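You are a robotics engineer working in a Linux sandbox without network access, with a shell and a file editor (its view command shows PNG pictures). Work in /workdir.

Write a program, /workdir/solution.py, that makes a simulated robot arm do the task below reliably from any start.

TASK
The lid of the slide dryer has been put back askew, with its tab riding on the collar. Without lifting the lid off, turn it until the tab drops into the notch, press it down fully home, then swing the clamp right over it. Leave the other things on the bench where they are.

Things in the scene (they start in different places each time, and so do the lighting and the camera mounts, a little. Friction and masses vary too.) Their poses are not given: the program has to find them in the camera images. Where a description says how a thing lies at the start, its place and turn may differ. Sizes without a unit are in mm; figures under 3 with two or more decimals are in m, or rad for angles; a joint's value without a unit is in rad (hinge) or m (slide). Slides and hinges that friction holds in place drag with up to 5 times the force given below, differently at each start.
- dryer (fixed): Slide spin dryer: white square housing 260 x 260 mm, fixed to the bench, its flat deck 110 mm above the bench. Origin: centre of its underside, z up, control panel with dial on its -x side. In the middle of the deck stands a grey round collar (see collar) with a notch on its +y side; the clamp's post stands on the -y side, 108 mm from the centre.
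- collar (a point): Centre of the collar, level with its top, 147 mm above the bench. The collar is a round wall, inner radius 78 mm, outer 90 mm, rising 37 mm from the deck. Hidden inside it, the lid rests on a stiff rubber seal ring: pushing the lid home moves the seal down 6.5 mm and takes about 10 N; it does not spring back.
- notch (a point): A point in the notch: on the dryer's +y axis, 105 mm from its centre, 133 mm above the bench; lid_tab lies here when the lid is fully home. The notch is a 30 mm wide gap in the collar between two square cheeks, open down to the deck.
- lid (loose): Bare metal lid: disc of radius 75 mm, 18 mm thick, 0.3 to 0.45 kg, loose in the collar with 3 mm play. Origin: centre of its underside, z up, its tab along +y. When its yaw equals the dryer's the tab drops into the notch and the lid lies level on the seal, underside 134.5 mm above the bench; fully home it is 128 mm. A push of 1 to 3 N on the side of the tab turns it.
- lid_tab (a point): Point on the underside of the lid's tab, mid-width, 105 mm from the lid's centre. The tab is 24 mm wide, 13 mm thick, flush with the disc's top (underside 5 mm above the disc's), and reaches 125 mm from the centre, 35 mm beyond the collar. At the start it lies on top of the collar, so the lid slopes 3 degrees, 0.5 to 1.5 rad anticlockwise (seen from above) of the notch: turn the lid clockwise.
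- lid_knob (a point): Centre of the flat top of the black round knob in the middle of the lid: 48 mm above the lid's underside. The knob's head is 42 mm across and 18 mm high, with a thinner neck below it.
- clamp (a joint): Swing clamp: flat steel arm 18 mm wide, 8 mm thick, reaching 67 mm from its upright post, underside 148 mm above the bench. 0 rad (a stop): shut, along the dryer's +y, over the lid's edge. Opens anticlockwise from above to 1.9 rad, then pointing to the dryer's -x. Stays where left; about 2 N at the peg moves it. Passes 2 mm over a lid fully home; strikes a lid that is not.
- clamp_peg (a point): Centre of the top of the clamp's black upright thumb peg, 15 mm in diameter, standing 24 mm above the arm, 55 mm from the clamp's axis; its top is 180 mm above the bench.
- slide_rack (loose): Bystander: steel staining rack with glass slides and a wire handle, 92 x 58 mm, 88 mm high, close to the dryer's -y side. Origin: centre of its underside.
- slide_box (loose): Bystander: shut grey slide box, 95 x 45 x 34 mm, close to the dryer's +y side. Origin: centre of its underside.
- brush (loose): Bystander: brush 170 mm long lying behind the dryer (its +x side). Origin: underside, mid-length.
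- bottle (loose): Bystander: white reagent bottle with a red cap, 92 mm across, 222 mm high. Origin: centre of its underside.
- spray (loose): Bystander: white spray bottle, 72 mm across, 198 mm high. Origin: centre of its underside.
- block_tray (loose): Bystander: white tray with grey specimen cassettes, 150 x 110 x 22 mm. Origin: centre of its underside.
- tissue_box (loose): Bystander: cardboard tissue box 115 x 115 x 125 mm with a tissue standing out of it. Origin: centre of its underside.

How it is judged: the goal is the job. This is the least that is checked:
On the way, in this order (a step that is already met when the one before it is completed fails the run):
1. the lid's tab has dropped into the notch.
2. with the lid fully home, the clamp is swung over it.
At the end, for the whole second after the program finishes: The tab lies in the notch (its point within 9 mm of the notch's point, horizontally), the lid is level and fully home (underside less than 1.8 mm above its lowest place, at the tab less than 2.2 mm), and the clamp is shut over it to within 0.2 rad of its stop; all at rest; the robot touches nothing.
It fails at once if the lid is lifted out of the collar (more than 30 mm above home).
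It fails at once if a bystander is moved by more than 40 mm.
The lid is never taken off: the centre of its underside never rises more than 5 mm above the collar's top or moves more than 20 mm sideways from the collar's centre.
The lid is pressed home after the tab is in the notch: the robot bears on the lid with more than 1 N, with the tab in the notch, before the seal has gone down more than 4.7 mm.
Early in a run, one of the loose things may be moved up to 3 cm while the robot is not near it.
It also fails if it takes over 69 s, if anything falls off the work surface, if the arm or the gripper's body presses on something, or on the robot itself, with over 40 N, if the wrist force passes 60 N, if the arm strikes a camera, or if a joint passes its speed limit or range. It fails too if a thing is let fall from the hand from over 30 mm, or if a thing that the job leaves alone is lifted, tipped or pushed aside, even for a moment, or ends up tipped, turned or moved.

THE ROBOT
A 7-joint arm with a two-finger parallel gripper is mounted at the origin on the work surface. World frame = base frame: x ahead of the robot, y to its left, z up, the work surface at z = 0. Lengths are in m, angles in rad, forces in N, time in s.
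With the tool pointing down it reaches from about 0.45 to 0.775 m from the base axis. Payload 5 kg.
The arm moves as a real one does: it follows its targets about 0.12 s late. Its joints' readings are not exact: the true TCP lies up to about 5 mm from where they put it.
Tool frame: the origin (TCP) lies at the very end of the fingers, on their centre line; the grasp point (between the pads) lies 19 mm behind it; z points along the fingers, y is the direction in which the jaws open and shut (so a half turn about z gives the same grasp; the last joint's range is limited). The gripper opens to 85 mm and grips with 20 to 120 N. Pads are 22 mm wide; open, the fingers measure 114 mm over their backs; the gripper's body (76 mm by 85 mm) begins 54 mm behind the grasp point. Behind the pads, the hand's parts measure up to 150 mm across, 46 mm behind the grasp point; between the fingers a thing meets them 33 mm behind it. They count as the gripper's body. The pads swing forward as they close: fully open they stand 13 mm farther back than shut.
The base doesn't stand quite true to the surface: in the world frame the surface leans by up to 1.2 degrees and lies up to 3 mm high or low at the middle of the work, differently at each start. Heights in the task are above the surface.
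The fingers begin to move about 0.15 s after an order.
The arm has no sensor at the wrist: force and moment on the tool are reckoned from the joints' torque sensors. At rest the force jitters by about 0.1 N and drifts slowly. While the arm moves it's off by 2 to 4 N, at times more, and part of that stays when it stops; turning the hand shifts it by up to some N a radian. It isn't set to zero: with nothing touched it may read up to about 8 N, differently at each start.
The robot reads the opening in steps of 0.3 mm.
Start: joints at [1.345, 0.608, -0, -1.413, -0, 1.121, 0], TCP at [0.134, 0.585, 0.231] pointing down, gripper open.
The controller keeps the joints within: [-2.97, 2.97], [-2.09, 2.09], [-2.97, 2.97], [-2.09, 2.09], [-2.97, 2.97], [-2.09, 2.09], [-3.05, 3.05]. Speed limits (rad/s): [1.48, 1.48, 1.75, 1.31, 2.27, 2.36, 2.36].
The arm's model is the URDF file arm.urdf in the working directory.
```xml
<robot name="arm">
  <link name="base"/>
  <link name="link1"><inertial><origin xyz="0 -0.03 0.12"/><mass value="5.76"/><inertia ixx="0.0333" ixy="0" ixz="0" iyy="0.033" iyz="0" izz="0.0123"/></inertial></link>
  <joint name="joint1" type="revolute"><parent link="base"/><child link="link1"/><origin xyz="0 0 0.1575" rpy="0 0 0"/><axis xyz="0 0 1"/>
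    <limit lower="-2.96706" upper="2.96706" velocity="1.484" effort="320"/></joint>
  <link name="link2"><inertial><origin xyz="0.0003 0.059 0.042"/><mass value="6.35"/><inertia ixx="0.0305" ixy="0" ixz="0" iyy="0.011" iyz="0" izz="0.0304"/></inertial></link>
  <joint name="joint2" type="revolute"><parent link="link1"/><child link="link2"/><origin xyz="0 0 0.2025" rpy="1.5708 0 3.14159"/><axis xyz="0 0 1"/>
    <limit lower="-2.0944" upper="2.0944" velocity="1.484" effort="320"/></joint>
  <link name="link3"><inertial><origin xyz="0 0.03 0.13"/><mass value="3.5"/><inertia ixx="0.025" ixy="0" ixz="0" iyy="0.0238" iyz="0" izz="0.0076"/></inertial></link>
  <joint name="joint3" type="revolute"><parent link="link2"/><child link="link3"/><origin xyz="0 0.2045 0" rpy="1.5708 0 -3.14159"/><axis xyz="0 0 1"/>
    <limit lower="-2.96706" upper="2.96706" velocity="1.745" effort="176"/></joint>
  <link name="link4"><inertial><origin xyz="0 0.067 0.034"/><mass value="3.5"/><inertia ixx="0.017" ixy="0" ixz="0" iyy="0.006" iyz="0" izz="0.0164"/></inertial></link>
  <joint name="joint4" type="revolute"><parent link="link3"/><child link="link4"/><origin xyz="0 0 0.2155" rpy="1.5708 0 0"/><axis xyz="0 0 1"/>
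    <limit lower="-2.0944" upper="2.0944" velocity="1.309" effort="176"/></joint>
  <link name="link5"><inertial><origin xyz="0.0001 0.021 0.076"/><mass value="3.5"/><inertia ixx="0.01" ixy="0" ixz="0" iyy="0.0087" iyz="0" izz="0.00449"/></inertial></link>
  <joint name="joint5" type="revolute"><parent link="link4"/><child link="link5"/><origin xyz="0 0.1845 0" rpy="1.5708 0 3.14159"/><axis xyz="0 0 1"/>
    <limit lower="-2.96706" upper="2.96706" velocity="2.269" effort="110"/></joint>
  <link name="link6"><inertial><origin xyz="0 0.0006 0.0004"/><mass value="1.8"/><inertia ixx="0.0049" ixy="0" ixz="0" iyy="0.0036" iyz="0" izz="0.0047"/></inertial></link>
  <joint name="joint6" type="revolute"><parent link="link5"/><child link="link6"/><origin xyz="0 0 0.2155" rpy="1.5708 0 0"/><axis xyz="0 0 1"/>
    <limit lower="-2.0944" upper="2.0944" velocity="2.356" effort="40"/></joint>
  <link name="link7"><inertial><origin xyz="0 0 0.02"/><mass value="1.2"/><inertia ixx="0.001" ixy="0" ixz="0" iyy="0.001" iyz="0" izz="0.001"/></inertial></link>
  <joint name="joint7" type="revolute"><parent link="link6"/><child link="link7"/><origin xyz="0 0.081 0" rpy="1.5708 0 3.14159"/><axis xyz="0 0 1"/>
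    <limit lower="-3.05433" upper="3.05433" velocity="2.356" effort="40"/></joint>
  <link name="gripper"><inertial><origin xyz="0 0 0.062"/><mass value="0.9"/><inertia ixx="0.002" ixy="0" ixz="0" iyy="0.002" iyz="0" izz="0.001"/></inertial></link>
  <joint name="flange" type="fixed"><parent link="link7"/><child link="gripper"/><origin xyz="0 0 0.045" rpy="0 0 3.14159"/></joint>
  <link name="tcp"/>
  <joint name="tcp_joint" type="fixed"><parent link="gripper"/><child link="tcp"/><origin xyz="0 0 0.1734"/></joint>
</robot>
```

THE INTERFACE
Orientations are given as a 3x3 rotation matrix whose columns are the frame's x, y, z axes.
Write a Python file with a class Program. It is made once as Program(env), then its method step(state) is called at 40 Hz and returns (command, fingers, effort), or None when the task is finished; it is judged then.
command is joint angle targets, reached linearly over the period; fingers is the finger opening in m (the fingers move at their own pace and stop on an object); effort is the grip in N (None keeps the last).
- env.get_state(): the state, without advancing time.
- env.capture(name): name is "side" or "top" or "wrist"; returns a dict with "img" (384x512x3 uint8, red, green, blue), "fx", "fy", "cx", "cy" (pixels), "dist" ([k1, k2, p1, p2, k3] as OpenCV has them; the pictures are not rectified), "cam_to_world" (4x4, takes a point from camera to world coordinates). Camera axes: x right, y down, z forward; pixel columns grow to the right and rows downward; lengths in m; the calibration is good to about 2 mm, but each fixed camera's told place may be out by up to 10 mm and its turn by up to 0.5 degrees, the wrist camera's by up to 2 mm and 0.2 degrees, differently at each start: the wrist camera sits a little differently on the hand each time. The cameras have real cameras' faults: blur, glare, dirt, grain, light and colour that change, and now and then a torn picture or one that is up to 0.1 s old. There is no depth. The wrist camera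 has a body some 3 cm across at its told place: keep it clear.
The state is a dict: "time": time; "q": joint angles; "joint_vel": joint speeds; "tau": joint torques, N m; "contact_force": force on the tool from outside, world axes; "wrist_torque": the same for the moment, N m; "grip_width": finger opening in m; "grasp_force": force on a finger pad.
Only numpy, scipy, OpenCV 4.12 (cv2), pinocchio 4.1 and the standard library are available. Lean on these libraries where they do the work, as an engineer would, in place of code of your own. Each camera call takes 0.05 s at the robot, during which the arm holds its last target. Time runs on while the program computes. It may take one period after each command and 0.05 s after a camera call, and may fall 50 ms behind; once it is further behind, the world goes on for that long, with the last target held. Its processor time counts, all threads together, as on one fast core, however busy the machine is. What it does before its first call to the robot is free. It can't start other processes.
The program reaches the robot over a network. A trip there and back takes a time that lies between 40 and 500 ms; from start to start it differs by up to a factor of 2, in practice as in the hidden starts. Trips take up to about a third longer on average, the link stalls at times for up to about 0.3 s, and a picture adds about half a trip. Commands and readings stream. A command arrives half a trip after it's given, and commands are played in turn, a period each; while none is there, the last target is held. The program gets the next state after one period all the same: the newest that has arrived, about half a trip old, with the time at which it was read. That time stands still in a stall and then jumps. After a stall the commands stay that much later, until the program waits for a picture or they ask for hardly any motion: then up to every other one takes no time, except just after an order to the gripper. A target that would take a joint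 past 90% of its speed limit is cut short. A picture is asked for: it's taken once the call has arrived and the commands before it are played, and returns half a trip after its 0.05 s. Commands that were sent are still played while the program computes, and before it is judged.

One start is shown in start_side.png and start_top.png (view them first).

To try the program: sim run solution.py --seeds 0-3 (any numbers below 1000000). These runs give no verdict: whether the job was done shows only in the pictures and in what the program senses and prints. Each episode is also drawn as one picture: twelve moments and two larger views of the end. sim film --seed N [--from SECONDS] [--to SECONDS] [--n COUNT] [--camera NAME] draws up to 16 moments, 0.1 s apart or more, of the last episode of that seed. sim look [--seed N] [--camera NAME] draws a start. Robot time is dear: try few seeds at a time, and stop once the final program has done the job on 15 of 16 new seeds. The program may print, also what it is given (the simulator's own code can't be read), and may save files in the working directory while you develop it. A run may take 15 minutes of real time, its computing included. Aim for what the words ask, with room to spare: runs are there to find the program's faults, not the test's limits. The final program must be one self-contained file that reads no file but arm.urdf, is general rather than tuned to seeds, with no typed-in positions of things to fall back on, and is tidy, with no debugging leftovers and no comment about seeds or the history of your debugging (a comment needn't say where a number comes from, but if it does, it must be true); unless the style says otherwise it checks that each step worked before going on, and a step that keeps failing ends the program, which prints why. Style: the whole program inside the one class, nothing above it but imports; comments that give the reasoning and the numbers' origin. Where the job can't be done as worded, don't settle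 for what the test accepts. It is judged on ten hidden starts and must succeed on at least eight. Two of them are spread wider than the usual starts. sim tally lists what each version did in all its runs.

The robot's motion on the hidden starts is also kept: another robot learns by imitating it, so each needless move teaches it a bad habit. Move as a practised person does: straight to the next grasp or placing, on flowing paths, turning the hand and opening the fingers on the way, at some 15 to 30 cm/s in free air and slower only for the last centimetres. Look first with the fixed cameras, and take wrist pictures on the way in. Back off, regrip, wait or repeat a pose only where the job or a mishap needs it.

View /workdir/start_side.png

View /workdir/start_top.png

```bash
cd /workdir; ls -la; sim --help; sim run --help; sim look --help; sim film --help; nproc; cat arm.urdf | tail -5
```

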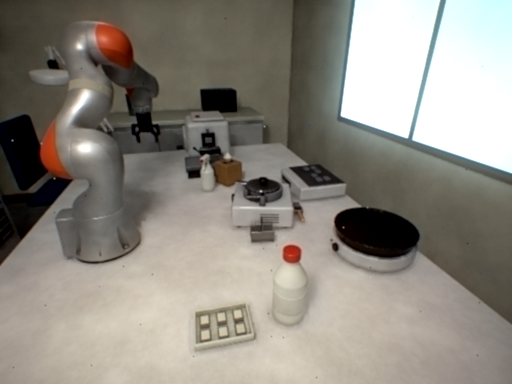

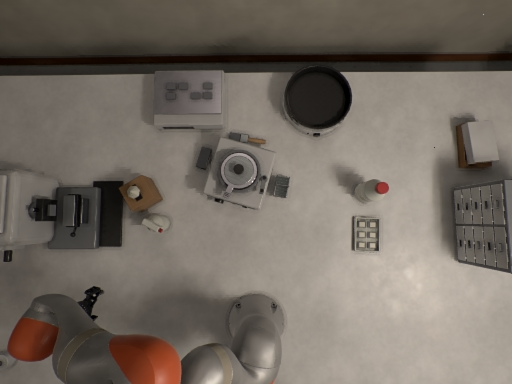

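```text
total 396
drwxr-xr-x  3 agent agent   4096 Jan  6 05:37 .
drwxr-xr-x 23 root  root    4096 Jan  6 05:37 ..
-rw-r--r--  1 agent agent   3293 Jan  1  1970 arm.urdf
drwxr-xr-x  2 agent agent   4096 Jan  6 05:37 pics
-rw-r--r--  1 agent agent 198307 Jan  1  1970 start_side.png
-rw-r--r--  1 agent agent 184432 Jan  1  1970 start_top.png
usage: sim [-h] {run,look,film,tally} ...

positional arguments:
  {run,look,film,tally}

options:
  -h, --help            show this help message and exit
usage: sim run [-h] [--seeds SEEDS] [--film] program

positional arguments:
  program

options:
  -h, --help     show this help message and exit
  --seeds SEEDS
  --film
usage: sim look [-h] [--seed SEED] [--camera CAMERA]

options:
  -h, --help       show this help message and exit
  --seed SEED
  --camera CAMERA
usage: sim film [-h] [--seed SEED] [--from START] [--to STOP] [--n N]
                [--camera CAMERA]

options:
  -h, --help       show this help message and exit
  --seed SEED
  --from START
  --to STOP
  --n N
  --camera CAMERA
4
  <link name="gripper"><inertial><origin xyz="0 0 0.062"/><mass value="0.9"/><inertia ixx="0.002" ixy="0" ixz="0" iyy="0.002" iyz="0" izz="0.001"/></inertial></link>
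  <joint name="flange" type="fixed"><parent link="link7"/><child link="gripper"/><origin xyz="0 0 0.045" rpy="0 0 3.14159"/></joint>
  <link name="tcp"/>
  <joint name="tcp_joint" type="fixed"><parent link="gripper"/><child link="tcp"/><origin xyz="0 0 0.1734"/></joint>
</robot>
```

```bash
cd /workdir; ls pics; sim tally; for s in 0 1 2 3; do sim look --seed $s --camera top; done; sim look --seed 0 --camera wrist; sim look --seed 0; ls pics; python3 -c "import cv2,pinocchio,scipy,numpy;print(cv2.__version__,scipy.__version__,numpy.__version__)"; python3 -c "import matplotlib"
```

```text
no runs yet
picture: /workdir/pics/look_1.png
picture: /workdir/pics/look_2.png
picture: /workdir/pics/look_3.png
picture: /workdir/pics/look_4.png
picture: /workdir/pics/look_5.png
picture: /workdir/pics/look_6.png
look_1.png
look_2.png
look_3.png
look_4.png
look_5.png
look_6.png
4.12.0 1.16.1 2.3.5
Traceback (most recent call last):
  File "<string>", line 1, in <module>
    import matplotlib
ModuleNotFoundError: No module named 'matplotlib'
```

```bash
cd /workdir; python3 -c "
import cv2,numpy as np
I=[cv2.imread(f'pics/look_{i}.png') for i in range(1,7)]
print([i.shape for i in I])
cv2.imwrite('/tmp/a.png',np.vstack([np.hstack(I[:2]),np.hstack(I[2:4])]))"
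```

View /tmp/a.png

View /workdir/pics/look_5.png

View /workdir/pics/look_6.png

```text
[(384, 512, 3), (384, 512, 3), (384, 512, 3), (384, 512, 3), (384, 512, 3), (384, 512, 3)]
```

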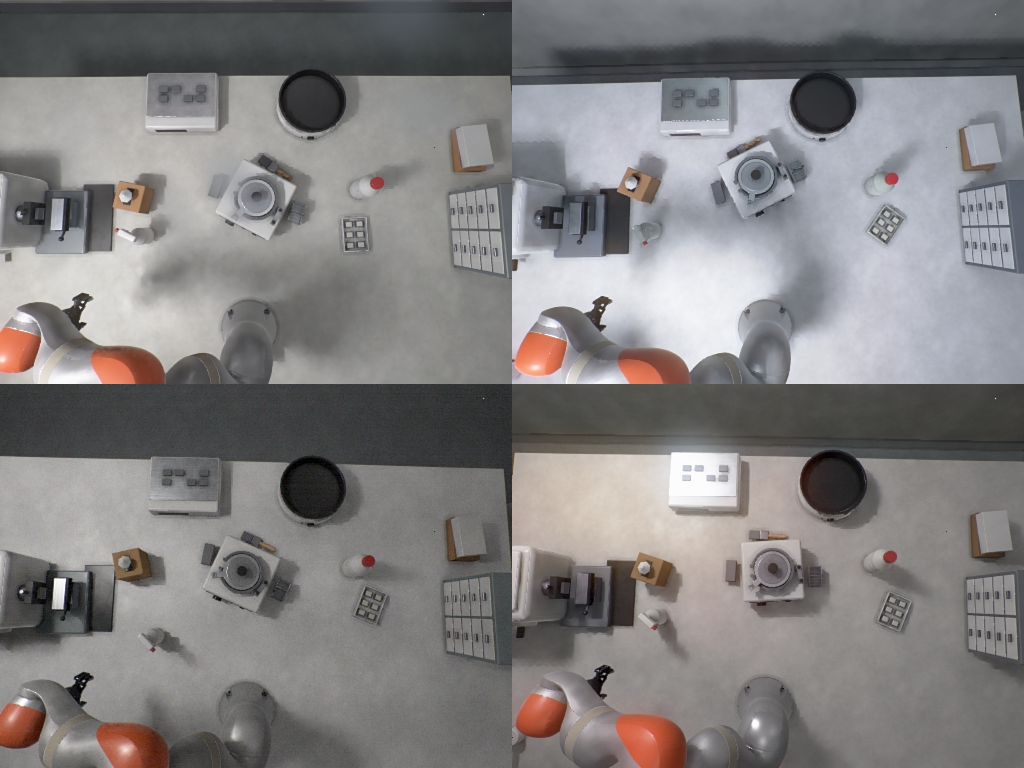

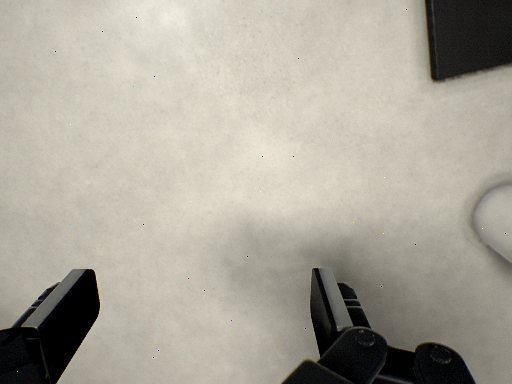

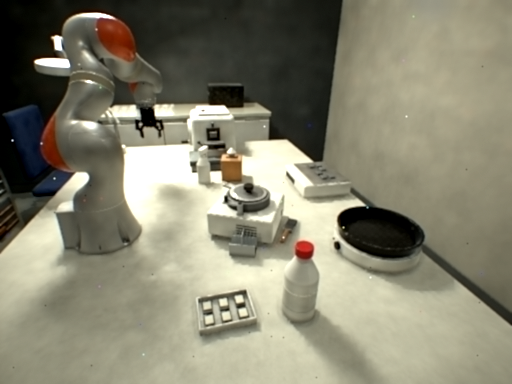

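```bash
mkdir -p /workdir/dev/data; cd /workdir; cat > dev/grab.py <<'E'
import numpy as np, pickle, time
class Program:
    def __init__(s, env): s.env=env
    def step(s, st):
        d={'st':st}
        for n in ['top','side','wrist']:
            d[n]=s.env.capture(n); print(n, s.env.get_state()['time'])
        k=int(abs(d['top']['cam_to_world'][0,3])*1e7)
        pickle.dump(d,open(f'dev/data/start_{k}.pkl','wb'))
        np.set_printoptions(precision=4,suppress=True)
        print(k,st)
        for n in ['top','side','wrist']: print(n,{a:b for a,b in d[n].items() if a!='img'})
        return None
E
sim run dev/grab.py --seeds 0-1; ls dev/data
```

```text
seed 0: ran (1.96 s)
  peaks (forces smoothed over 0.04 s; joint_speed as a share of its limit): {'wrist_N': 0.02, 'joint_speed': 0.0}
  printed:
    top 0.1583
    side 0.3917
    wrist 0.6083
    4483432 {'time': 0.0, 'q': array([ 1.345 ,  0.6078,  0.    , -1.4132,  0.    ,  1.1206,  0.    ]), 'joint_vel': array([-0.0024, -0.0011, -0.0018, -0.0002,  0.0009,  0.0033,  0.0002]), 'tau': array([  1.1075, -60.7832,   0.7412,  23.7619,  -0.0368,   0.9165,
            -0.1448]), 'contact_force': array([ 2.5599,  2.5785, -4.1695]), 'wrist_torque': array([ 0.3451, -0.6147, -0.1693]), 'grasp_force': 0.0, 'grip_width': 0.08525}
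    top {'fx': 313.264, 'fy': 312.904, 'cx': 255.836, 'cy': 190.708, 'dist': array([-0.0539,  0.0591, -0.0008,  0.0007, -0.0192]), 'cam_to_world': array([[-0.0102, -0.9939,  0.1098,  0.4483],
           [-0.9999,  0.0112,  0.0086, -0.0442],
           [-0.0098, -0.1097, -0.9939,  1.4085],
           [ 0.    ,  0.    ,  0.    ,  1.    ]])}
    side {'fx': 279.75466666666665, 'fy': 279.584, 'cx': 256.57733333333334, 'cy': 195.42533333333333, 'dist': array([0., 0., 0., 0., 0.]), 'cam_to_world': array([[ 0.975 , -0.0943,  0.2012,  0.3592],
           [-0.2222, -0.4226,  0.8787, -1.0345],
           [ 0.0022, -0.9014, -0.433 ,  0.6258],
           [ 0.    ,  0.    ,  0.    ,  1.    ]])}
    wrist {'fx': 370.16, 'fy': 370.12800000000004, 'cx': 254.54000000000002, 'cy': 193.332, 'dist': array([ 0.009 , -0.0568,  0.0005, -0.0011,  0.0379]), 'cam_to_world': array([[ 0.9747, -0.212 , -0.0712,  0.1732],
           [-0.2237, -0.9237, -0.3109,  0.6599],
           [ 0.0001,  0.319 , -0.9478,  0.3722],
           [ 0.    ,  0.    ,  0.    ,  1.    ]])}
seed 1: ran (1.96 s)
  peaks (forces smoothed over 0.04 s; joint_speed as a share of its limit): {'wrist_N': 0.03, 'joint_speed': 0.0}
  printed:
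    top 0.15
    side 0.3833
    wrist 0.5917
    4481324 {'time': 0.0, 'q': array([ 1.345 ,  0.6078,  0.    , -1.4132,  0.    ,  1.1206, -0.    ]), 'joint_vel': array([-0.002 , -0.0001,  0.0024,  0.0016,  0.0012,  0.0019,  0.001 ]), 'tau': array([ -0.416 , -58.7378,  -0.4978,  25.7375,  -0.6663,  -0.6928,
            -0.1315]), 'contact_force': array([-0.263 , -4.1277, -1.1202]), 'wrist_torque': array([-0.1856,  0.0462, -0.1504]), 'grasp_force': 0.0, 'grip_width': 0.08525}
    top {'fx': 313.264, 'fy': 312.904, 'cx': 255.836, 'cy': 190.708, 'dist': array([-0.0539,  0.0591, -0.0008,  0.0007, -0.0192]), 'cam_to_world': array([[-0.0203, -0.9947,  0.1013,  0.4481],
           [-0.9998,  0.0206,  0.0015, -0.0152],
           [-0.0036, -0.1012, -0.9949,  1.4268],
           [ 0.    ,  0.    ,  0.    ,  1.    ]])}
    side {'fx': 279.75466666666665, 'fy': 279.584, 'cx': 256.57733333333334, 'cy': 195.42533333333333, 'dist': array([0., 0., 0., 0., 0.]), 'cam_to_world': array([[ 0.9703, -0.1463,  0.1929,  0.3691],
           [-0.2384, -0.4399,  0.8658, -1.0125],
           [-0.0418, -0.886 , -0.4617,  0.6549],
           [ 0.    ,  0.    ,  0.    ,  1.    ]])}
    wrist {'fx': 370.16, 'fy': 370.12800000000004, 'cx': 254.54000000000002, 'cy': 193.332, 'dist': array([ 0.009 , -0.0568,  0.0005, -0.0011,  0.0379]), 'cam_to_world': array([[ 0.9747, -0.212 , -0.0712,  0.1732],
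           [-0.2237, -0.9237, -0.3109,  0.6599],
           [ 0.0001,  0.319 , -0.9478,  0.3722],
           [ 0.    ,  0.    ,  0.    ,  1.    ]])}
2 run
start_4481324.pkl
start_4483432.pkl
```

```bash
cd /workdir; cat > /tmp/t.py <<'E'
import pickle,numpy as np,pinocchio as pin,cv2,glob
np.set_printoptions(precision=4,suppress=True)
m=pin.buildModelFromUrdf('arm.urdf');D=m.createData();f=m.getFrameId('tcp')
ims=[]
for fn in sorted(glob.glob('dev/data/start*')):
    d=pickle.load(open(fn,'rb'))
    pin.framesForwardKinematics(m,D,d['st']['q']);T=D.oMf[f].homogeneous
    print(T);print(np.linalg.inv(T)@d['wrist']['cam_to_world'])
    ims.append(np.hstack([cv2.resize(d['top']['img'][130:250,190:320,::-1],None,fx=4.5,fy=4.5,interpolation=cv2.INTER_CUBIC),cv2.resize(d['side']['img'][150:270,190:320,::-1],None,fx=4.5,fy=4.5,interpolation=cv2.INTER_CUBIC)]))
cv2.imwrite('/tmp/a.png',np.vstack(ims))
E
python3 /tmp/t.py
```

View /tmp/a.png

```text
[[ 0.2239  0.9746 -0.      0.1343]
 [ 0.9746 -0.2239 -0.      0.5848]
 [-0.     -0.     -1.      0.2313]
 [ 0.      0.      0.      1.    ]]
[[ 0.0002 -0.9478 -0.319   0.082 ]
 [ 1.      0.0002  0.0002  0.0211]
 [-0.0001 -0.319   0.9478 -0.1408]
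 [ 0.      0.      0.      1.    ]]
[[ 0.2239  0.9746 -0.      0.1343]
 [ 0.9746 -0.2239 -0.      0.5848]
 [-0.     -0.     -1.      0.2313]
 [ 0.      0.      0.      1.    ]]
[[ 0.0002 -0.9478 -0.319   0.082 ]
 [ 1.      0.0002  0.0002  0.0211]
 [-0.0001 -0.319   0.9478 -0.1408]
 [ 0.      0.      0.      1.    ]]
```

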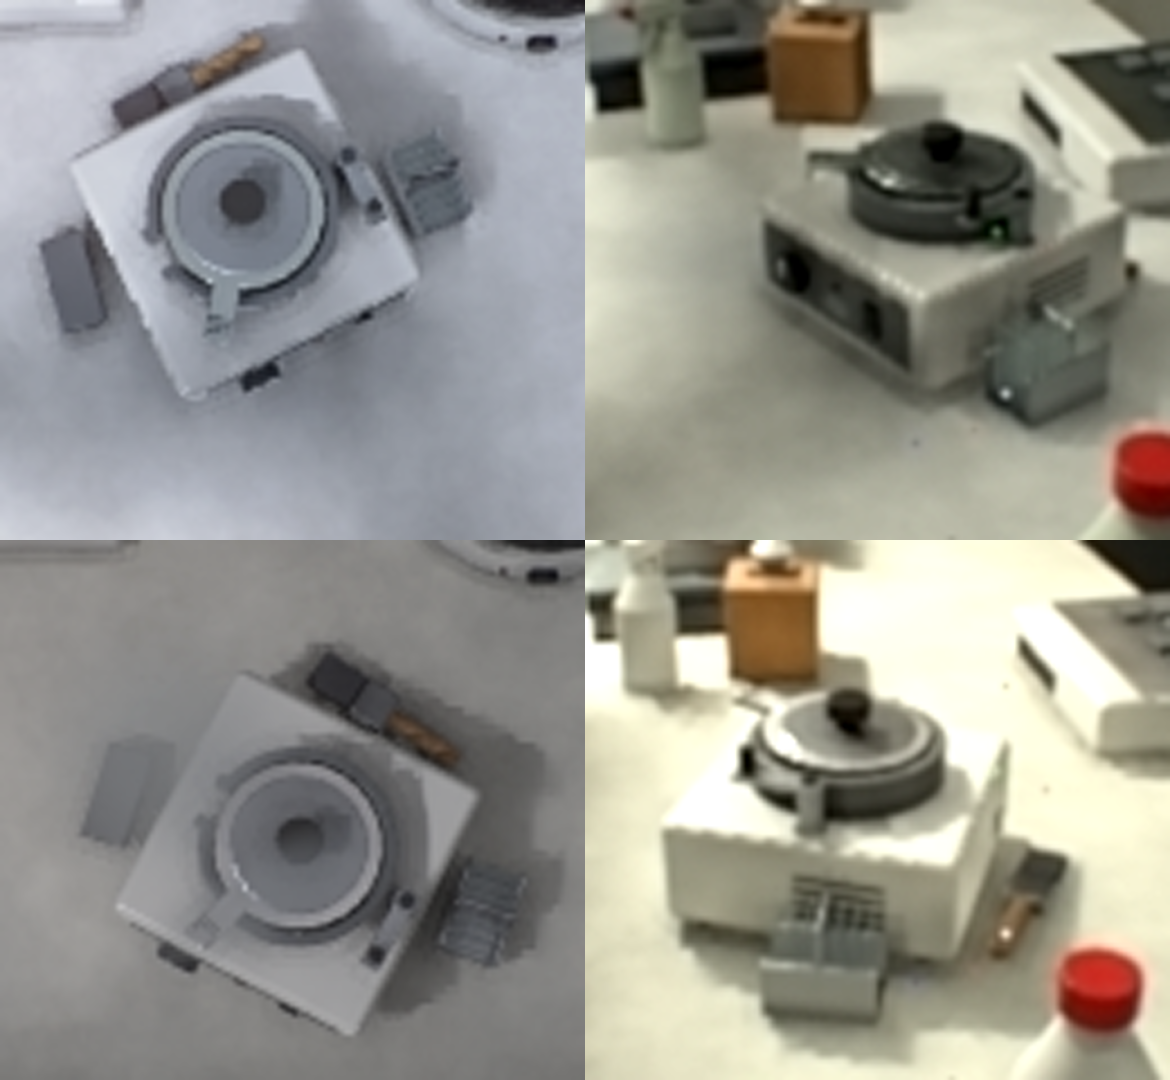

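```bash
cd /workdir; mkdir -p dev/tops; time (for s in $(seq 0 47); do p=$(sim look --seed $s --camera top | awk '{print $2}'); mv $p dev/tops/$s.png; done); python3 -c "
import cv2,numpy as np
I=[cv2.resize(cv2.imread(f'dev/tops/{i}.png')[120:260,180:330],None,fx=1.3,fy=1.3,interpolation=cv2.INTER_CUBIC) for i in range(48)]
cv2.imwrite('/tmp/a.png',np.vstack([np.hstack(I[i:i+8]) for i in range(0,48,8)]))"
```

View /tmp/a.png

```text

real	1m24.567s
user	0m1.404s
sys	0m0.496s
```

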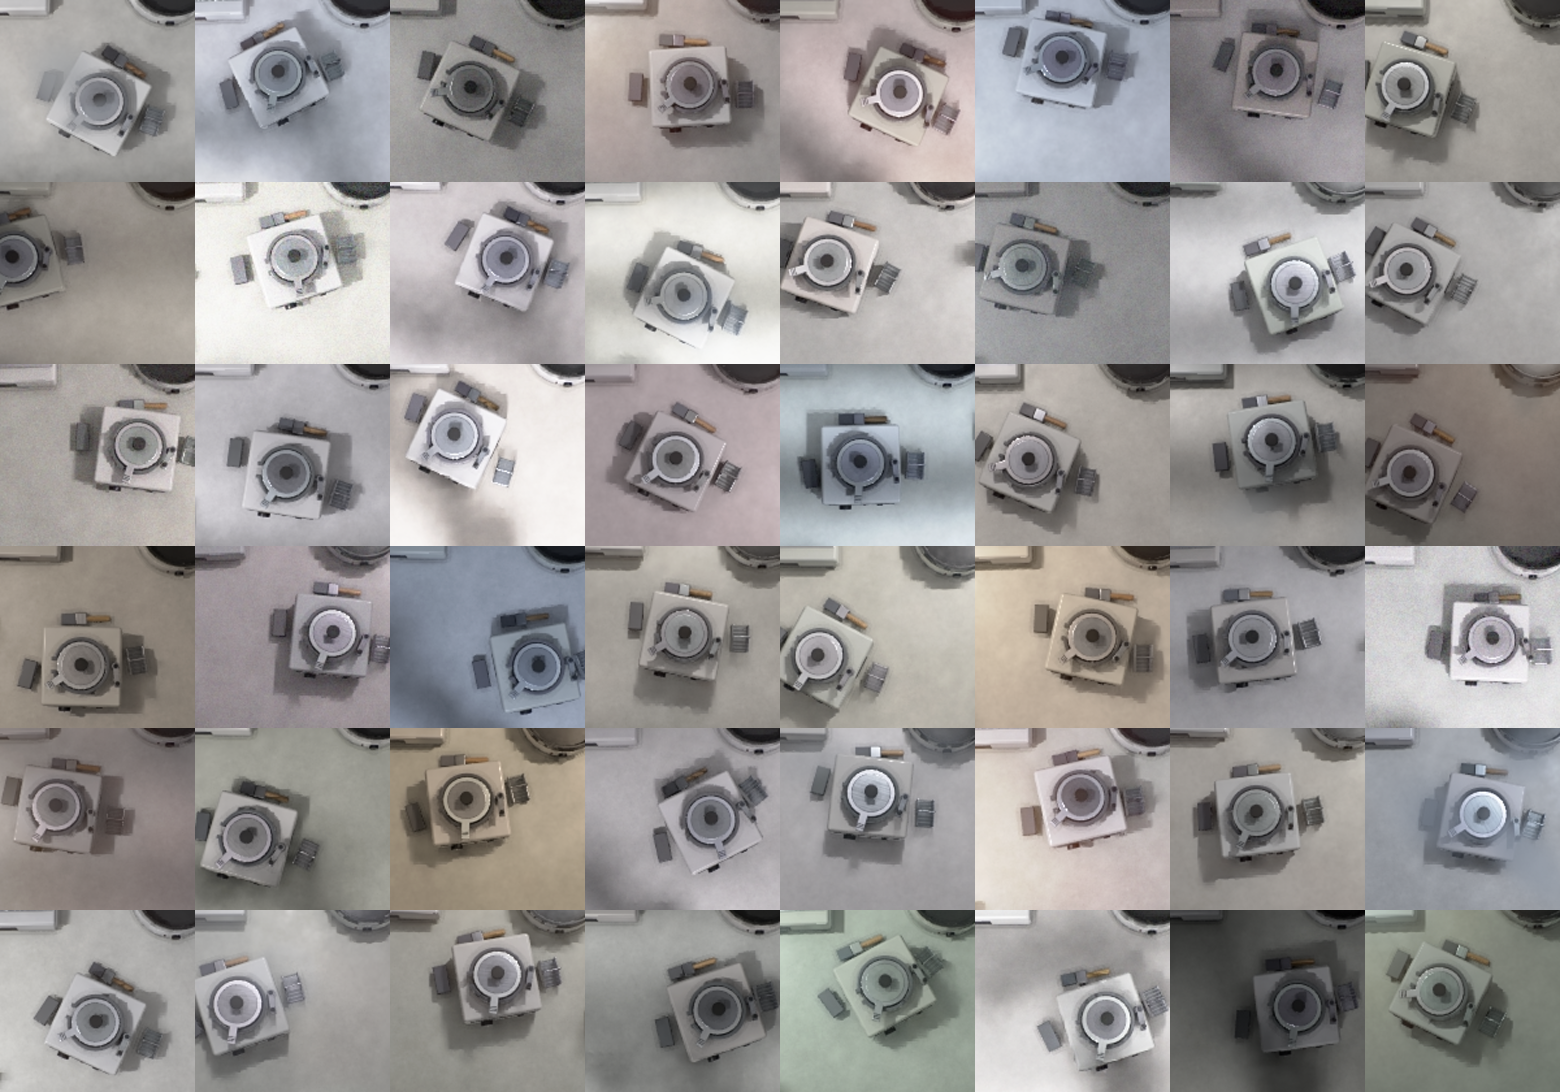

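```bash
cd /workdir; cat > dev/coarse.py <<'E'
import numpy as np, cv2
def project(p,P):
    T=p['cam_to_world'];c=(P-T[:3,3])@T[:3,:3]
    x=c[...,0]/c[...,2];y=c[...,1]/c[...,2];k1,k2,p1,p2,k3=p['dist'];r=x*x+y*y
    g=1+r*(k1+r*(k2+r*k3))
    return np.stack([p['fx']*(x*g+2*p1*x*y+p2*(r+2*x*x))+p['cx'],p['fy']*(y*g+p1*(r+2*y*y)+2*p2*x*y)+p['cy']],-1).astype(np.float32)
def centre(p):
    g=np.log(cv2.cvtColor(p['img'],cv2.COLOR_RGB2GRAY).astype(np.float32)+10)
    s=.003
    X,Y=np.meshgrid(np.arange(.25,1.,s),np.arange(-.65,.65,s))
    uv=project(p,np.stack([X,Y,X*0+.15],-1))
    o=cv2.GaussianBlur(cv2.remap(g,uv,None,cv2.INTER_LINEAR),(0,0),.7)
    gx=cv2.Sobel(o,-1,1,0)/8;gy=cv2.Sobel(o,-1,0,1)/8
    m=np.sqrt(gx*gx+gy*gy+.02**2);gx/=m;gy/=m
    u,v=np.meshgrid(*[np.arange(-34,35)*s]*2);r=np.hypot(u,v)+1e-9
    sc=[]
    for R,sg,w in[(.021,1,.004),(.075,-1,.003),(.09,1,.003)]:
        k=np.exp(-.5*((r-R)/w)**2);k*=sg/k.sum()
        sc.append(cv2.filter2D(gx,-1,k*u/r)+cv2.filter2D(gy,-1,k*v/r))
    S=sum(sc)/3
    i=np.unravel_index(S.argmax(),S.shape)
    second=S[np.hypot(X-X[i],Y-Y[i])>.05].max()
    return np.array([X[i],Y[i]]),S[i],second,[round(float(a[i]),2) for a in sc]
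if __name__=='__main__':
    import pickle,time
    p=pickle.load(open('dev/data/start_4483432.pkl','rb'))['top']
    for i in range(48):
        p['img']=cv2.imread(f'dev/tops/{i}.png')[...,::-1].copy();t=time.process_time()
        print(i,*centre(p),round(time.process_time()-t,3))
E
python3 dev/coarse.py
```

```text
0 [ 0.562 -0.035] 0.74033815 0.28656474 [0.78, 0.71, 0.73] 0.036
1 [0.649 0.016] 0.6832855 0.28156734 [0.84, 0.47, 0.73] 0.032
2 [0.601 0.025] 0.67588806 0.3259296 [0.9, 0.41, 0.72] 0.033
3 [ 0.613 -0.053] 0.6436104 0.3639779 [0.9, 0.43, 0.6] 0.033
4 [ 0.586 -0.095] 0.7609666 0.33518946 [0.85, 0.71, 0.72] 0.033
5 [0.694 0.004] 0.7226379 0.29979607 [0.86, 0.57, 0.73] 0.033
6 [ 0.655 -0.056] 0.777071 0.31554186 [0.9, 0.63, 0.8] 0.032
7 [0.613 0.151] 0.7580721 0.3461609 [0.9, 0.76, 0.61] 0.032
8 [0.643 0.238] 0.79614466 0.33143613 [0.91, 0.72, 0.76] 0.033
9 [ 0.643 -0.038] 0.64584786 0.26512447 [0.87, 0.36, 0.71] 0.033
10 [ 0.634 -0.086] 0.7231147 0.2858539 [0.87, 0.5, 0.8] 0.033
11 [ 0.523 -0.029] 0.78024673 0.31400892 [0.94, 0.63, 0.77] 0.033
12 [0.631 0.13 ] 0.84449023 0.34656143 [0.95, 0.73, 0.85] 0.033
13 [0.616 0.127] 0.67250544 0.28237185 [0.9, 0.63, 0.49] 0.033
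14 [ 0.556 -0.113] 0.7593886 0.31305006 [0.9, 0.69, 0.69] 0.033
15 [0.601 0.145] 0.7820948 0.31248125 [0.9, 0.7, 0.75] 0.033
16 [ 0.622 -0.155] 0.7146695 0.3438909 [0.9, 0.57, 0.67] 0.033
17 [ 0.535 -0.008] 0.72770447 0.32028663 [0.9, 0.65, 0.63] 0.033
18 [0.658 0.076] 0.69447964 0.35209927 [0.92, 0.48, 0.68] 0.034
19 [ 0.58  -0.005] 0.7910983 0.41568485 [0.93, 0.75, 0.69] 0.033
20 [0.568 0.025] 0.76963335 0.3236831 [0.91, 0.68, 0.71] 0.033
21 [0.58  0.109] 0.69170475 0.37182403 [0.94, 0.73, 0.41] 0.033
22 [ 0.634 -0.041] 0.80715114 0.38206843 [0.87, 0.81, 0.74] 0.032
23 [0.538 0.136] 0.7826658 0.3327425 [0.94, 0.73, 0.68] 0.033
24 [0.505 0.022] 0.6933384 0.3617867 [0.94, 0.58, 0.56] 0.035
25 [ 0.604 -0.152] 0.6591298 0.31348372 [0.85, 0.6, 0.53] 0.032
26 [ 0.499 -0.182] 0.6832674 0.3308572 [0.9, 0.46, 0.69] 0.033
27 [ 0.601 -0.032] 0.6810952 0.34417066 [0.9, 0.46, 0.68] 0.033
28 [0.535 0.157] 0.763552 0.34910202 [0.92, 0.63, 0.74] 0.033
29 [ 0.592 -0.089] 0.778738 0.42041805 [0.9, 0.73, 0.71] 0.035
30 [0.589 0.019] 0.74949306 0.29450253 [0.89, 0.7, 0.66] 0.034
31 [ 0.586 -0.119] 0.71454364 0.3191819 [0.93, 0.43, 0.78] 0.033
32 [0.634 0.1  ] 0.71374536 0.27447695 [0.86, 0.8, 0.48] 0.034
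33 [0.538 0.115] 0.7565257 0.32891527 [0.9, 0.71, 0.66] 0.034
34 [0.652 0.037] 0.77883595 0.33944103 [0.84, 0.7, 0.8] 0.034
35 [ 0.589 -0.116] 0.8094112 0.31304285 [0.86, 0.79, 0.78] 0.033
36 [ 0.676 -0.008] 0.75110537 0.35635737 [0.92, 0.82, 0.51] 0.032
37 [ 0.664 -0.056] 0.72186273 0.3557683 [0.88, 0.61, 0.68] 0.032
38 [0.613 0.007] 0.7915141 0.37132323 [0.91, 0.71, 0.75] 0.033
39 [ 0.607 -0.092] 0.73074573 0.39700475 [0.91, 0.75, 0.53] 0.032
40 [ 0.526 -0.023] 0.75271064 0.3250946 [0.91, 0.63, 0.72] 0.033
41 [0.586 0.145] 0.8174513 0.32717097 [0.88, 0.86, 0.71] 0.036
42 [ 0.676 -0.059] 0.7530648 0.33151555 [0.87, 0.8, 0.59] 0.034
43 [ 0.565 -0.137] 0.7292945 0.3123809 [0.91, 0.66, 0.62] 0.033
44 [ 0.649 -0.053] 0.64568746 0.3391758 [0.86, 0.48, 0.6] 0.034
45 [ 0.532 -0.134] 0.8126524 0.31101334 [0.89, 0.79, 0.76] 0.034
46 [ 0.574 -0.122] 0.7691636 0.28746337 [0.94, 0.56, 0.81] 0.034
47 [0.625 0.043] 0.65466243 0.3364531 [0.9, 0.74, 0.33] 0.034
```

```bash
cd /workdir; sed '/^if __name__/,$d' dev/coarse.py > dev/explore.py; cat >> dev/explore.py <<'E'
import pinocchio as pin, pickle
class Program:
    def __init__(s,env):
        s.env=env;s.m=pin.buildModelFromUrdf('arm.urdf');s.d=s.m.createData();s.f=s.m.getFrameId('tcp');s.g=s.run();s.log=[];s.pics=[]
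    def fk(s,q):
        pin.framesForwardKinematics(s.m,s.d,q);return s.d.oMf[s.f].copy()
    def ik(s,P):
        c,n=np.cos(P[3]),np.sin(P[3]);R=np.array([[c,n,0],[n,-c,0],[0,0,-1.]]);q=s.q.copy()
        for _ in range(4):
            T=s.fk(q);e=np.r_[P[:3]-T.translation,pin.log3(R@T.rotation.T)]
            J=pin.computeFrameJacobian(s.m,s.d,q,s.f,pin.LOCAL_WORLD_ALIGNED);i=[0,1,3,4,5,6]
            q[i]+=np.linalg.solve(J[:,i],e)
        s.q=q;s.P=P.copy();return q
    def go(s,P,T,hold=12):
        A=s.P.copy();n=int(T*40);P=np.array(P)
        for i in range(1,n+1):
            t=i/n;yield s.ik(A+(P-A)*(3*t*t-2*t**3))
        for i in range(hold): yield s.q
    def pic(s):
        p=s.env.capture('wrist');p['q']=s.env.get_state()['q'];s.pics.append(p);return p
    def run(s):
        s.q=s.st['q'].copy();s.P=np.r_[s.fk(s.q).translation,1.345]
        top=s.env.capture('top');c=centre(top)[0]
        yield from s.go([.25,.52,.34,1.2],1,0)
        yield from s.go([c[0]-.07,c[1]+.06,.33,1.2],2.5);s.pic()
        yield from s.go([c[0]-.03,c[1],.30,0],1.3);c=centre(s.pic())[0];print(c)
        yield from s.go([c[0]-.02,c[1]+.09,.22,0],1);s.pic()
        yield from s.go([c[0]-.06,c[1]-.09,.22,0],1.2);s.pic()
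        yield from s.go([c[0],c[1],.2,0],1);s.pic()
        f0=s.st['contact_force'][2]
        while s.st['contact_force'][2]-f0<12 and s.P[2]>.17:
            yield s.ik(s.P-[0,0,.005/40,0])
        for i in range(40): yield s.q
        yield from s.go(s.P+[0,0,.03,0],.6)
        pickle.dump(dict(top=top,pics=s.pics,log=s.log),open('dev/data/explore.pkl','wb'))
    def step(s,st):
        s.st=st;q=next(s.g,None)
        if q is None: return None
        s.log.append(np.r_[st['time'],s.P,s.fk(st['q']).translation,st['contact_force'],st['grip_width']])
        return q,0.,60.
E
sim run dev/explore.py --seeds 3; python3 -c "
import pickle,cv2,numpy as np
d=pickle.load(open('dev/data/explore.pkl','rb'))
I=[cv2.resize(p['img'][...,::-1],None,fx=1.6,fy=1.6,interpolation=cv2.INTER_CUBIC) for p in d['pics']]
cv2.imwrite('/tmp/a.png',np.vstack([np.hstack(I[:2]),np.hstack(I[2:4])]))
np.set_printoptions(precision=4,suppress=True,linewidth=200)
L=np.array(d['log']);print(L[:-130:12]);print(L[-130::3])"
```

View /tmp/a.png

```text
seed 3: ran (17.31 s)
  peaks (forces smoothed over 0.04 s; joint_speed as a share of its limit): {'wrist_N': 14.24, 'joint_speed': 0.51}
  printed:
    [ 0.589 -0.02 ]
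seed 3 drawn, picture: /workdir/pics/film_3_3.png
1 run
[[ 0.      0.1345  0.5846  0.2315  1.3447  0.1343  0.5848  0.2313  1.7247  1.1001  2.3233  0.0853]
 [ 0.4417  0.163   0.5687  0.2583  1.309   0.1357  0.5838  0.2327  0.9872  1.4321 -1.2946  0.0849]
 [ 0.7417  0.2134  0.5405  0.3056  1.2459  0.1664  0.5669  0.2615  1.7474  1.8365 -0.5616  0.0428]
 [ 1.05    0.2481  0.521   0.3383  1.2023  0.2175  0.5385  0.3094  1.9783  0.11   -0.4207  0.    ]
 [ 1.35    0.2561  0.5088  0.3398  1.2     0.2483  0.5211  0.3383  2.1809 -1.2405  1.6597  0.    ]
 [ 1.65    0.2806  0.4644  0.3389  1.2     0.258   0.5054  0.3397  0.0163  2.2006 -1.1052  0.    ]
 [ 1.95    0.3185  0.3954  0.3375  1.2     0.284   0.4585  0.3388  1.5267 -1.2377  0.3041  0.    ]
 [ 2.2417  0.3644  0.3121  0.3357  1.2     0.3218  0.3903  0.3374  0.2901  1.2396  0.7003  0.    ]
 [ 2.55    0.4126  0.2245  0.334   1.2     0.3693  0.3043  0.3356  1.1925  0.0394  0.6194  0.    ]
 [ 2.85    0.4575  0.1428  0.3323  1.2     0.4172  0.2171  0.3338  1.9999  0.8641  0.7504  0.    ]
 [ 3.1333  0.4936  0.0773  0.3309  1.2     0.459   0.1408  0.3322  1.1313 -2.4254  0.1193  0.    ]
 [ 3.45    0.5152  0.0379  0.3301  1.2     0.496   0.0732  0.3309  2.8312 -0.2409 -0.0496  0.    ]
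 [ 3.75    0.519   0.031   0.33    1.2     0.5159  0.0367  0.3301  2.541   2.0576  0.6017  0.    ]
 [ 4.275   0.52    0.0294  0.3292  1.1688  0.519   0.031   0.33    1.231   1.5997  0.1368  0.    ]
 [ 4.5833  0.529   0.016   0.3225  0.8991  0.5212  0.0278  0.3284  0.9042 -0.4569  1.6148  0.    ]
 [ 4.8833  0.5424 -0.0042  0.3124  0.4966  0.5306  0.0136  0.3213  0.5644 -0.5613  0.5082  0.    ]
 [ 5.175   0.5544 -0.0221  0.3035  0.1384  0.5433 -0.0054  0.3118  2.226  -0.19   -2.4855  0.    ]
 [ 5.4667  0.559  -0.029   0.3     0.      0.5545 -0.0223  0.3033  1.3864 -0.7201  0.6081  0.    ]
 [ 5.775   0.559  -0.0288  0.2999  0.      0.5589 -0.0289  0.3     3.3678 -0.9548  1.2731  0.    ]
 [ 6.3083  0.5615 -0.0044  0.2801  0.      0.5592 -0.0277  0.2989  3.1427 -1.4654  2.3197  0.    ]
 [ 6.6333  0.5658  0.0387  0.2453  0.      0.5623  0.0018  0.2751  1.4136 -0.1179  0.218   0.    ]
 [ 6.9167  0.5688  0.0684  0.2213  0.      0.5661  0.0401  0.2441  0.4965 -1.1069  0.1433  0.    ]
 [ 7.2333  0.569   0.07    0.22    0.      0.5687  0.0684  0.2213  3.5517 -1.0681 -0.9853  0.    ]
 [ 7.7917  0.5653  0.0534  0.22    0.      0.5689  0.0697  0.22    0.5922 -0.5199 -0.548   0.    ]
 [ 8.0917  0.5527 -0.0032  0.22    0.      0.5637  0.0461  0.22    1.1334 -0.3007 -0.7571  0.    ]
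 [ 8.3917  0.5383 -0.0683  0.22    0.      0.5507 -0.0132  0.22    0.9983 -2.2706 -0.6716  0.    ]
 [ 8.6833  0.5294 -0.108   0.22    0.      0.5371 -0.0744  0.22    1.1867 -0.7969  0.4512  0.    ]
 [ 8.9917  0.529  -0.11    0.22    0.      0.5294 -0.1085  0.22    2.5482 -1.3944 -0.1046  0.    ]
 [ 9.5083  0.5367 -0.0984  0.2174  0.      0.5291 -0.1098  0.22    1.443  -0.3951  0.3603  0.    ]
 [ 9.8     0.5612 -0.0616  0.2093  0.      0.5395 -0.0944  0.2166  1.4997 -0.9621  0.8176  0.    ]
 [10.1083  0.5841 -0.0273  0.2016  0.      0.5645 -0.057   0.2082  1.8876 -1.2398  0.5807  0.    ]
 [10.4083  0.589  -0.02    0.2     0.      0.5853 -0.0254  0.2012  0.9589  1.9519 -1.5601  0.    ]
 [10.925   0.589  -0.02    0.1994  0.      0.589  -0.02    0.2     1.3655 -0.5503 -0.1645  0.    ]
 [11.225   0.589  -0.02    0.1979  0.      0.589  -0.02    0.1992  1.3907 -1.2928  0.1614  0.    ]
 [11.525   0.589  -0.02    0.1964  0.      0.589  -0.02    0.1979  0.7881 -0.6568 -1.3452  0.    ]
 [11.8333  0.589  -0.02    0.1949  0.      0.589  -0.02    0.1964  0.0093 -1.1681 -0.9377  0.    ]
 [12.1333  0.589  -0.02    0.1934  0.      0.589  -0.02    0.1949  1.5246 -0.1741 -1.3609  0.    ]
 [12.4167  0.589  -0.02    0.1919  0.      0.589  -0.02    0.1935  1.5825 -1.6006  0.442   0.    ]]
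[[12.6     0.589  -0.02    0.191   0.      0.589  -0.02    0.1926  1.6842  0.2015 -0.4479  0.    ]
 [12.675   0.589  -0.02    0.1906  0.      0.589  -0.02    0.1922  1.474  -0.9515 -1.2118  0.    ]
 [12.7417  0.589  -0.02    0.1903  0.      0.589  -0.02    0.1919  0.6583 -1.0023 -0.8933  0.    ]
 [12.8333  0.589  -0.02    0.1899  0.      0.589  -0.02    0.1914  0.0465 -0.547   0.5178  0.    ]
 [12.8917  0.589  -0.02    0.1895  0.      0.589  -0.02    0.1911 -0.0341  0.1169 -0.4129  0.    ]
 [12.9667  0.589  -0.02    0.1891  0.      0.589  -0.02    0.1907  1.1328 -0.6624 -1.2476  0.    ]
 [13.0417  0.589  -0.02    0.1888  0.      0.589  -0.02    0.1904  0.7622 -0.0429 -0.9583  0.    ]
 [13.1333  0.589  -0.02    0.1884  0.      0.589  -0.02    0.1899  0.5453 -0.6136 -0.4748  0.    ]
 [13.2083  0.589  -0.02    0.188   0.      0.589  -0.02    0.1895  1.0371  0.0389 -0.2264  0.    ]
 [13.2833  0.589  -0.02    0.1876  0.      0.589  -0.02    0.1892  0.8425 -0.9359 -0.5878  0.    ]
 [13.35    0.589  -0.02    0.1873  0.      0.589  -0.02    0.1888  0.8218 -0.2494 -1.4153  0.    ]
 [13.4333  0.589  -0.02    0.1869  0.      0.589  -0.02    0.1884  1.6377 -0.4497 -0.7625  0.    ]
 [13.5     0.589  -0.02    0.1865  0.      0.589  -0.02    0.1881  1.5157 -0.1465 -0.3876  0.    ]
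 [13.5583  0.589  -0.02    0.1861  0.      0.589  -0.02    0.1878  1.6577  0.7636 -0.536   0.    ]
 [13.65    0.589  -0.02    0.1858  0.      0.589  -0.02    0.1873  2.7218  0.7547 -0.6106  0.    ]
 [13.725   0.589  -0.02    0.1854  0.      0.589  -0.02    0.187   1.9749  0.1915 -0.7031  0.    ]
 [13.8     0.589  -0.02    0.185   0.      0.589  -0.02    0.1866  0.5844  0.4086  4.1826  0.    ]
 [13.8833  0.589  -0.02    0.1846  0.      0.5891 -0.0199  0.1864  0.3339  0.9826  9.9861  0.    ]
 [13.9583  0.589  -0.02    0.1844  0.      0.5892 -0.02    0.1861  0.6152  0.1521 12.3609 -0.    ]
 [14.0333  0.589  -0.02    0.1844  0.      0.5893 -0.02    0.1858  0.9256 -0.4961 12.9592 -0.    ]
 [14.1     0.589  -0.02    0.1844  0.      0.5894 -0.0201  0.1856  1.595  -0.779  13.7653 -0.    ]
 [14.1833  0.589  -0.02    0.1844  0.      0.5895 -0.0202  0.1852  2.1308 -1.6166 14.9859 -0.    ]
 [14.2583  0.589  -0.02    0.1844  0.      0.5895 -0.0203  0.1851  3.0532 -2.3807 13.3697 -0.    ]
 [14.3333  0.589  -0.02    0.1844  0.      0.5896 -0.0203  0.185   3.4915 -2.503  12.7296 -0.    ]
 [14.4083  0.589  -0.02    0.1844  0.      0.5896 -0.0203  0.1849  3.8843 -3.151  12.1691 -0.    ]
 [14.4833  0.589  -0.02    0.1844  0.      0.5896 -0.0203  0.1849  3.6978 -3.0433 11.9711 -0.    ]
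 [14.5583  0.589  -0.02    0.1844  0.      0.5896 -0.0203  0.1849  3.696  -2.993  11.6713 -0.    ]
 [14.625   0.589  -0.02    0.1844  0.      0.5896 -0.0203  0.1849  3.5473 -2.9996 11.8681 -0.    ]
 [14.6917  0.589  -0.02    0.1844  0.      0.5896 -0.0203  0.1849  3.4673 -2.9104 11.8325 -0.    ]
 [14.7833  0.589  -0.02    0.1844  0.      0.5896 -0.0203  0.1849  3.4053 -3.0996 11.7728 -0.    ]
 [14.8583  0.589  -0.02    0.1844  0.      0.5896 -0.0203  0.1849  3.6188 -3.1258 11.8215 -0.    ]
 [14.9333  0.589  -0.02    0.1844  0.      0.5896 -0.0203  0.1849  3.4331 -2.9725 11.8959 -0.    ]
 [14.9333  0.589  -0.02    0.1857  0.      0.5896 -0.0203  0.1849  3.4331 -2.9725 11.8959 -0.    ]
 [14.9333  0.589  -0.02    0.1891  0.      0.5896 -0.0203  0.1849  3.4331 -2.9725 11.8959 -0.    ]
 [15.1417  0.589  -0.02    0.1939  0.      0.5896 -0.0203  0.1849  3.3268 -2.9683 11.7683 -0.    ]
 [15.225   0.589  -0.02    0.1994  0.      0.5896 -0.0203  0.1849  3.3392 -2.9982 11.9475 -0.    ]
 [15.3083  0.589  -0.02    0.2049  0.      0.5895 -0.0203  0.185   3.1867 -2.8095 10.2372 -0.    ]
 [15.375   0.589  -0.02    0.2097  0.      0.5893 -0.0203  0.1854  2.4161 -1.16    0.4191 -0.    ]
 [15.45    0.589  -0.02    0.2131  0.      0.589  -0.02    0.1873  2.1255 -2.1963 -1.6812  0.    ]
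 [15.525   0.589  -0.02    0.2144  0.      0.5889 -0.02    0.1911  1.5886 -1.1274 -1.3999  0.    ]
 [15.6083  0.589  -0.02    0.2144  0.      0.589  -0.02    0.1966  0.7885  0.6884  1.9166  0.    ]
 [15.6583  0.589  -0.02    0.2144  0.      0.589  -0.02    0.2002  3.4592 -0.7437  0.9466  0.    ]
 [15.7583  0.589  -0.02    0.2144  0.      0.589  -0.02    0.207   4.5379 -0.672  -0.8834  0.    ]
 [15.825   0.589  -0.02    0.2144  0.      0.5891 -0.02    0.2106  2.845  -3.4452  2.0548  0.    ]]
```

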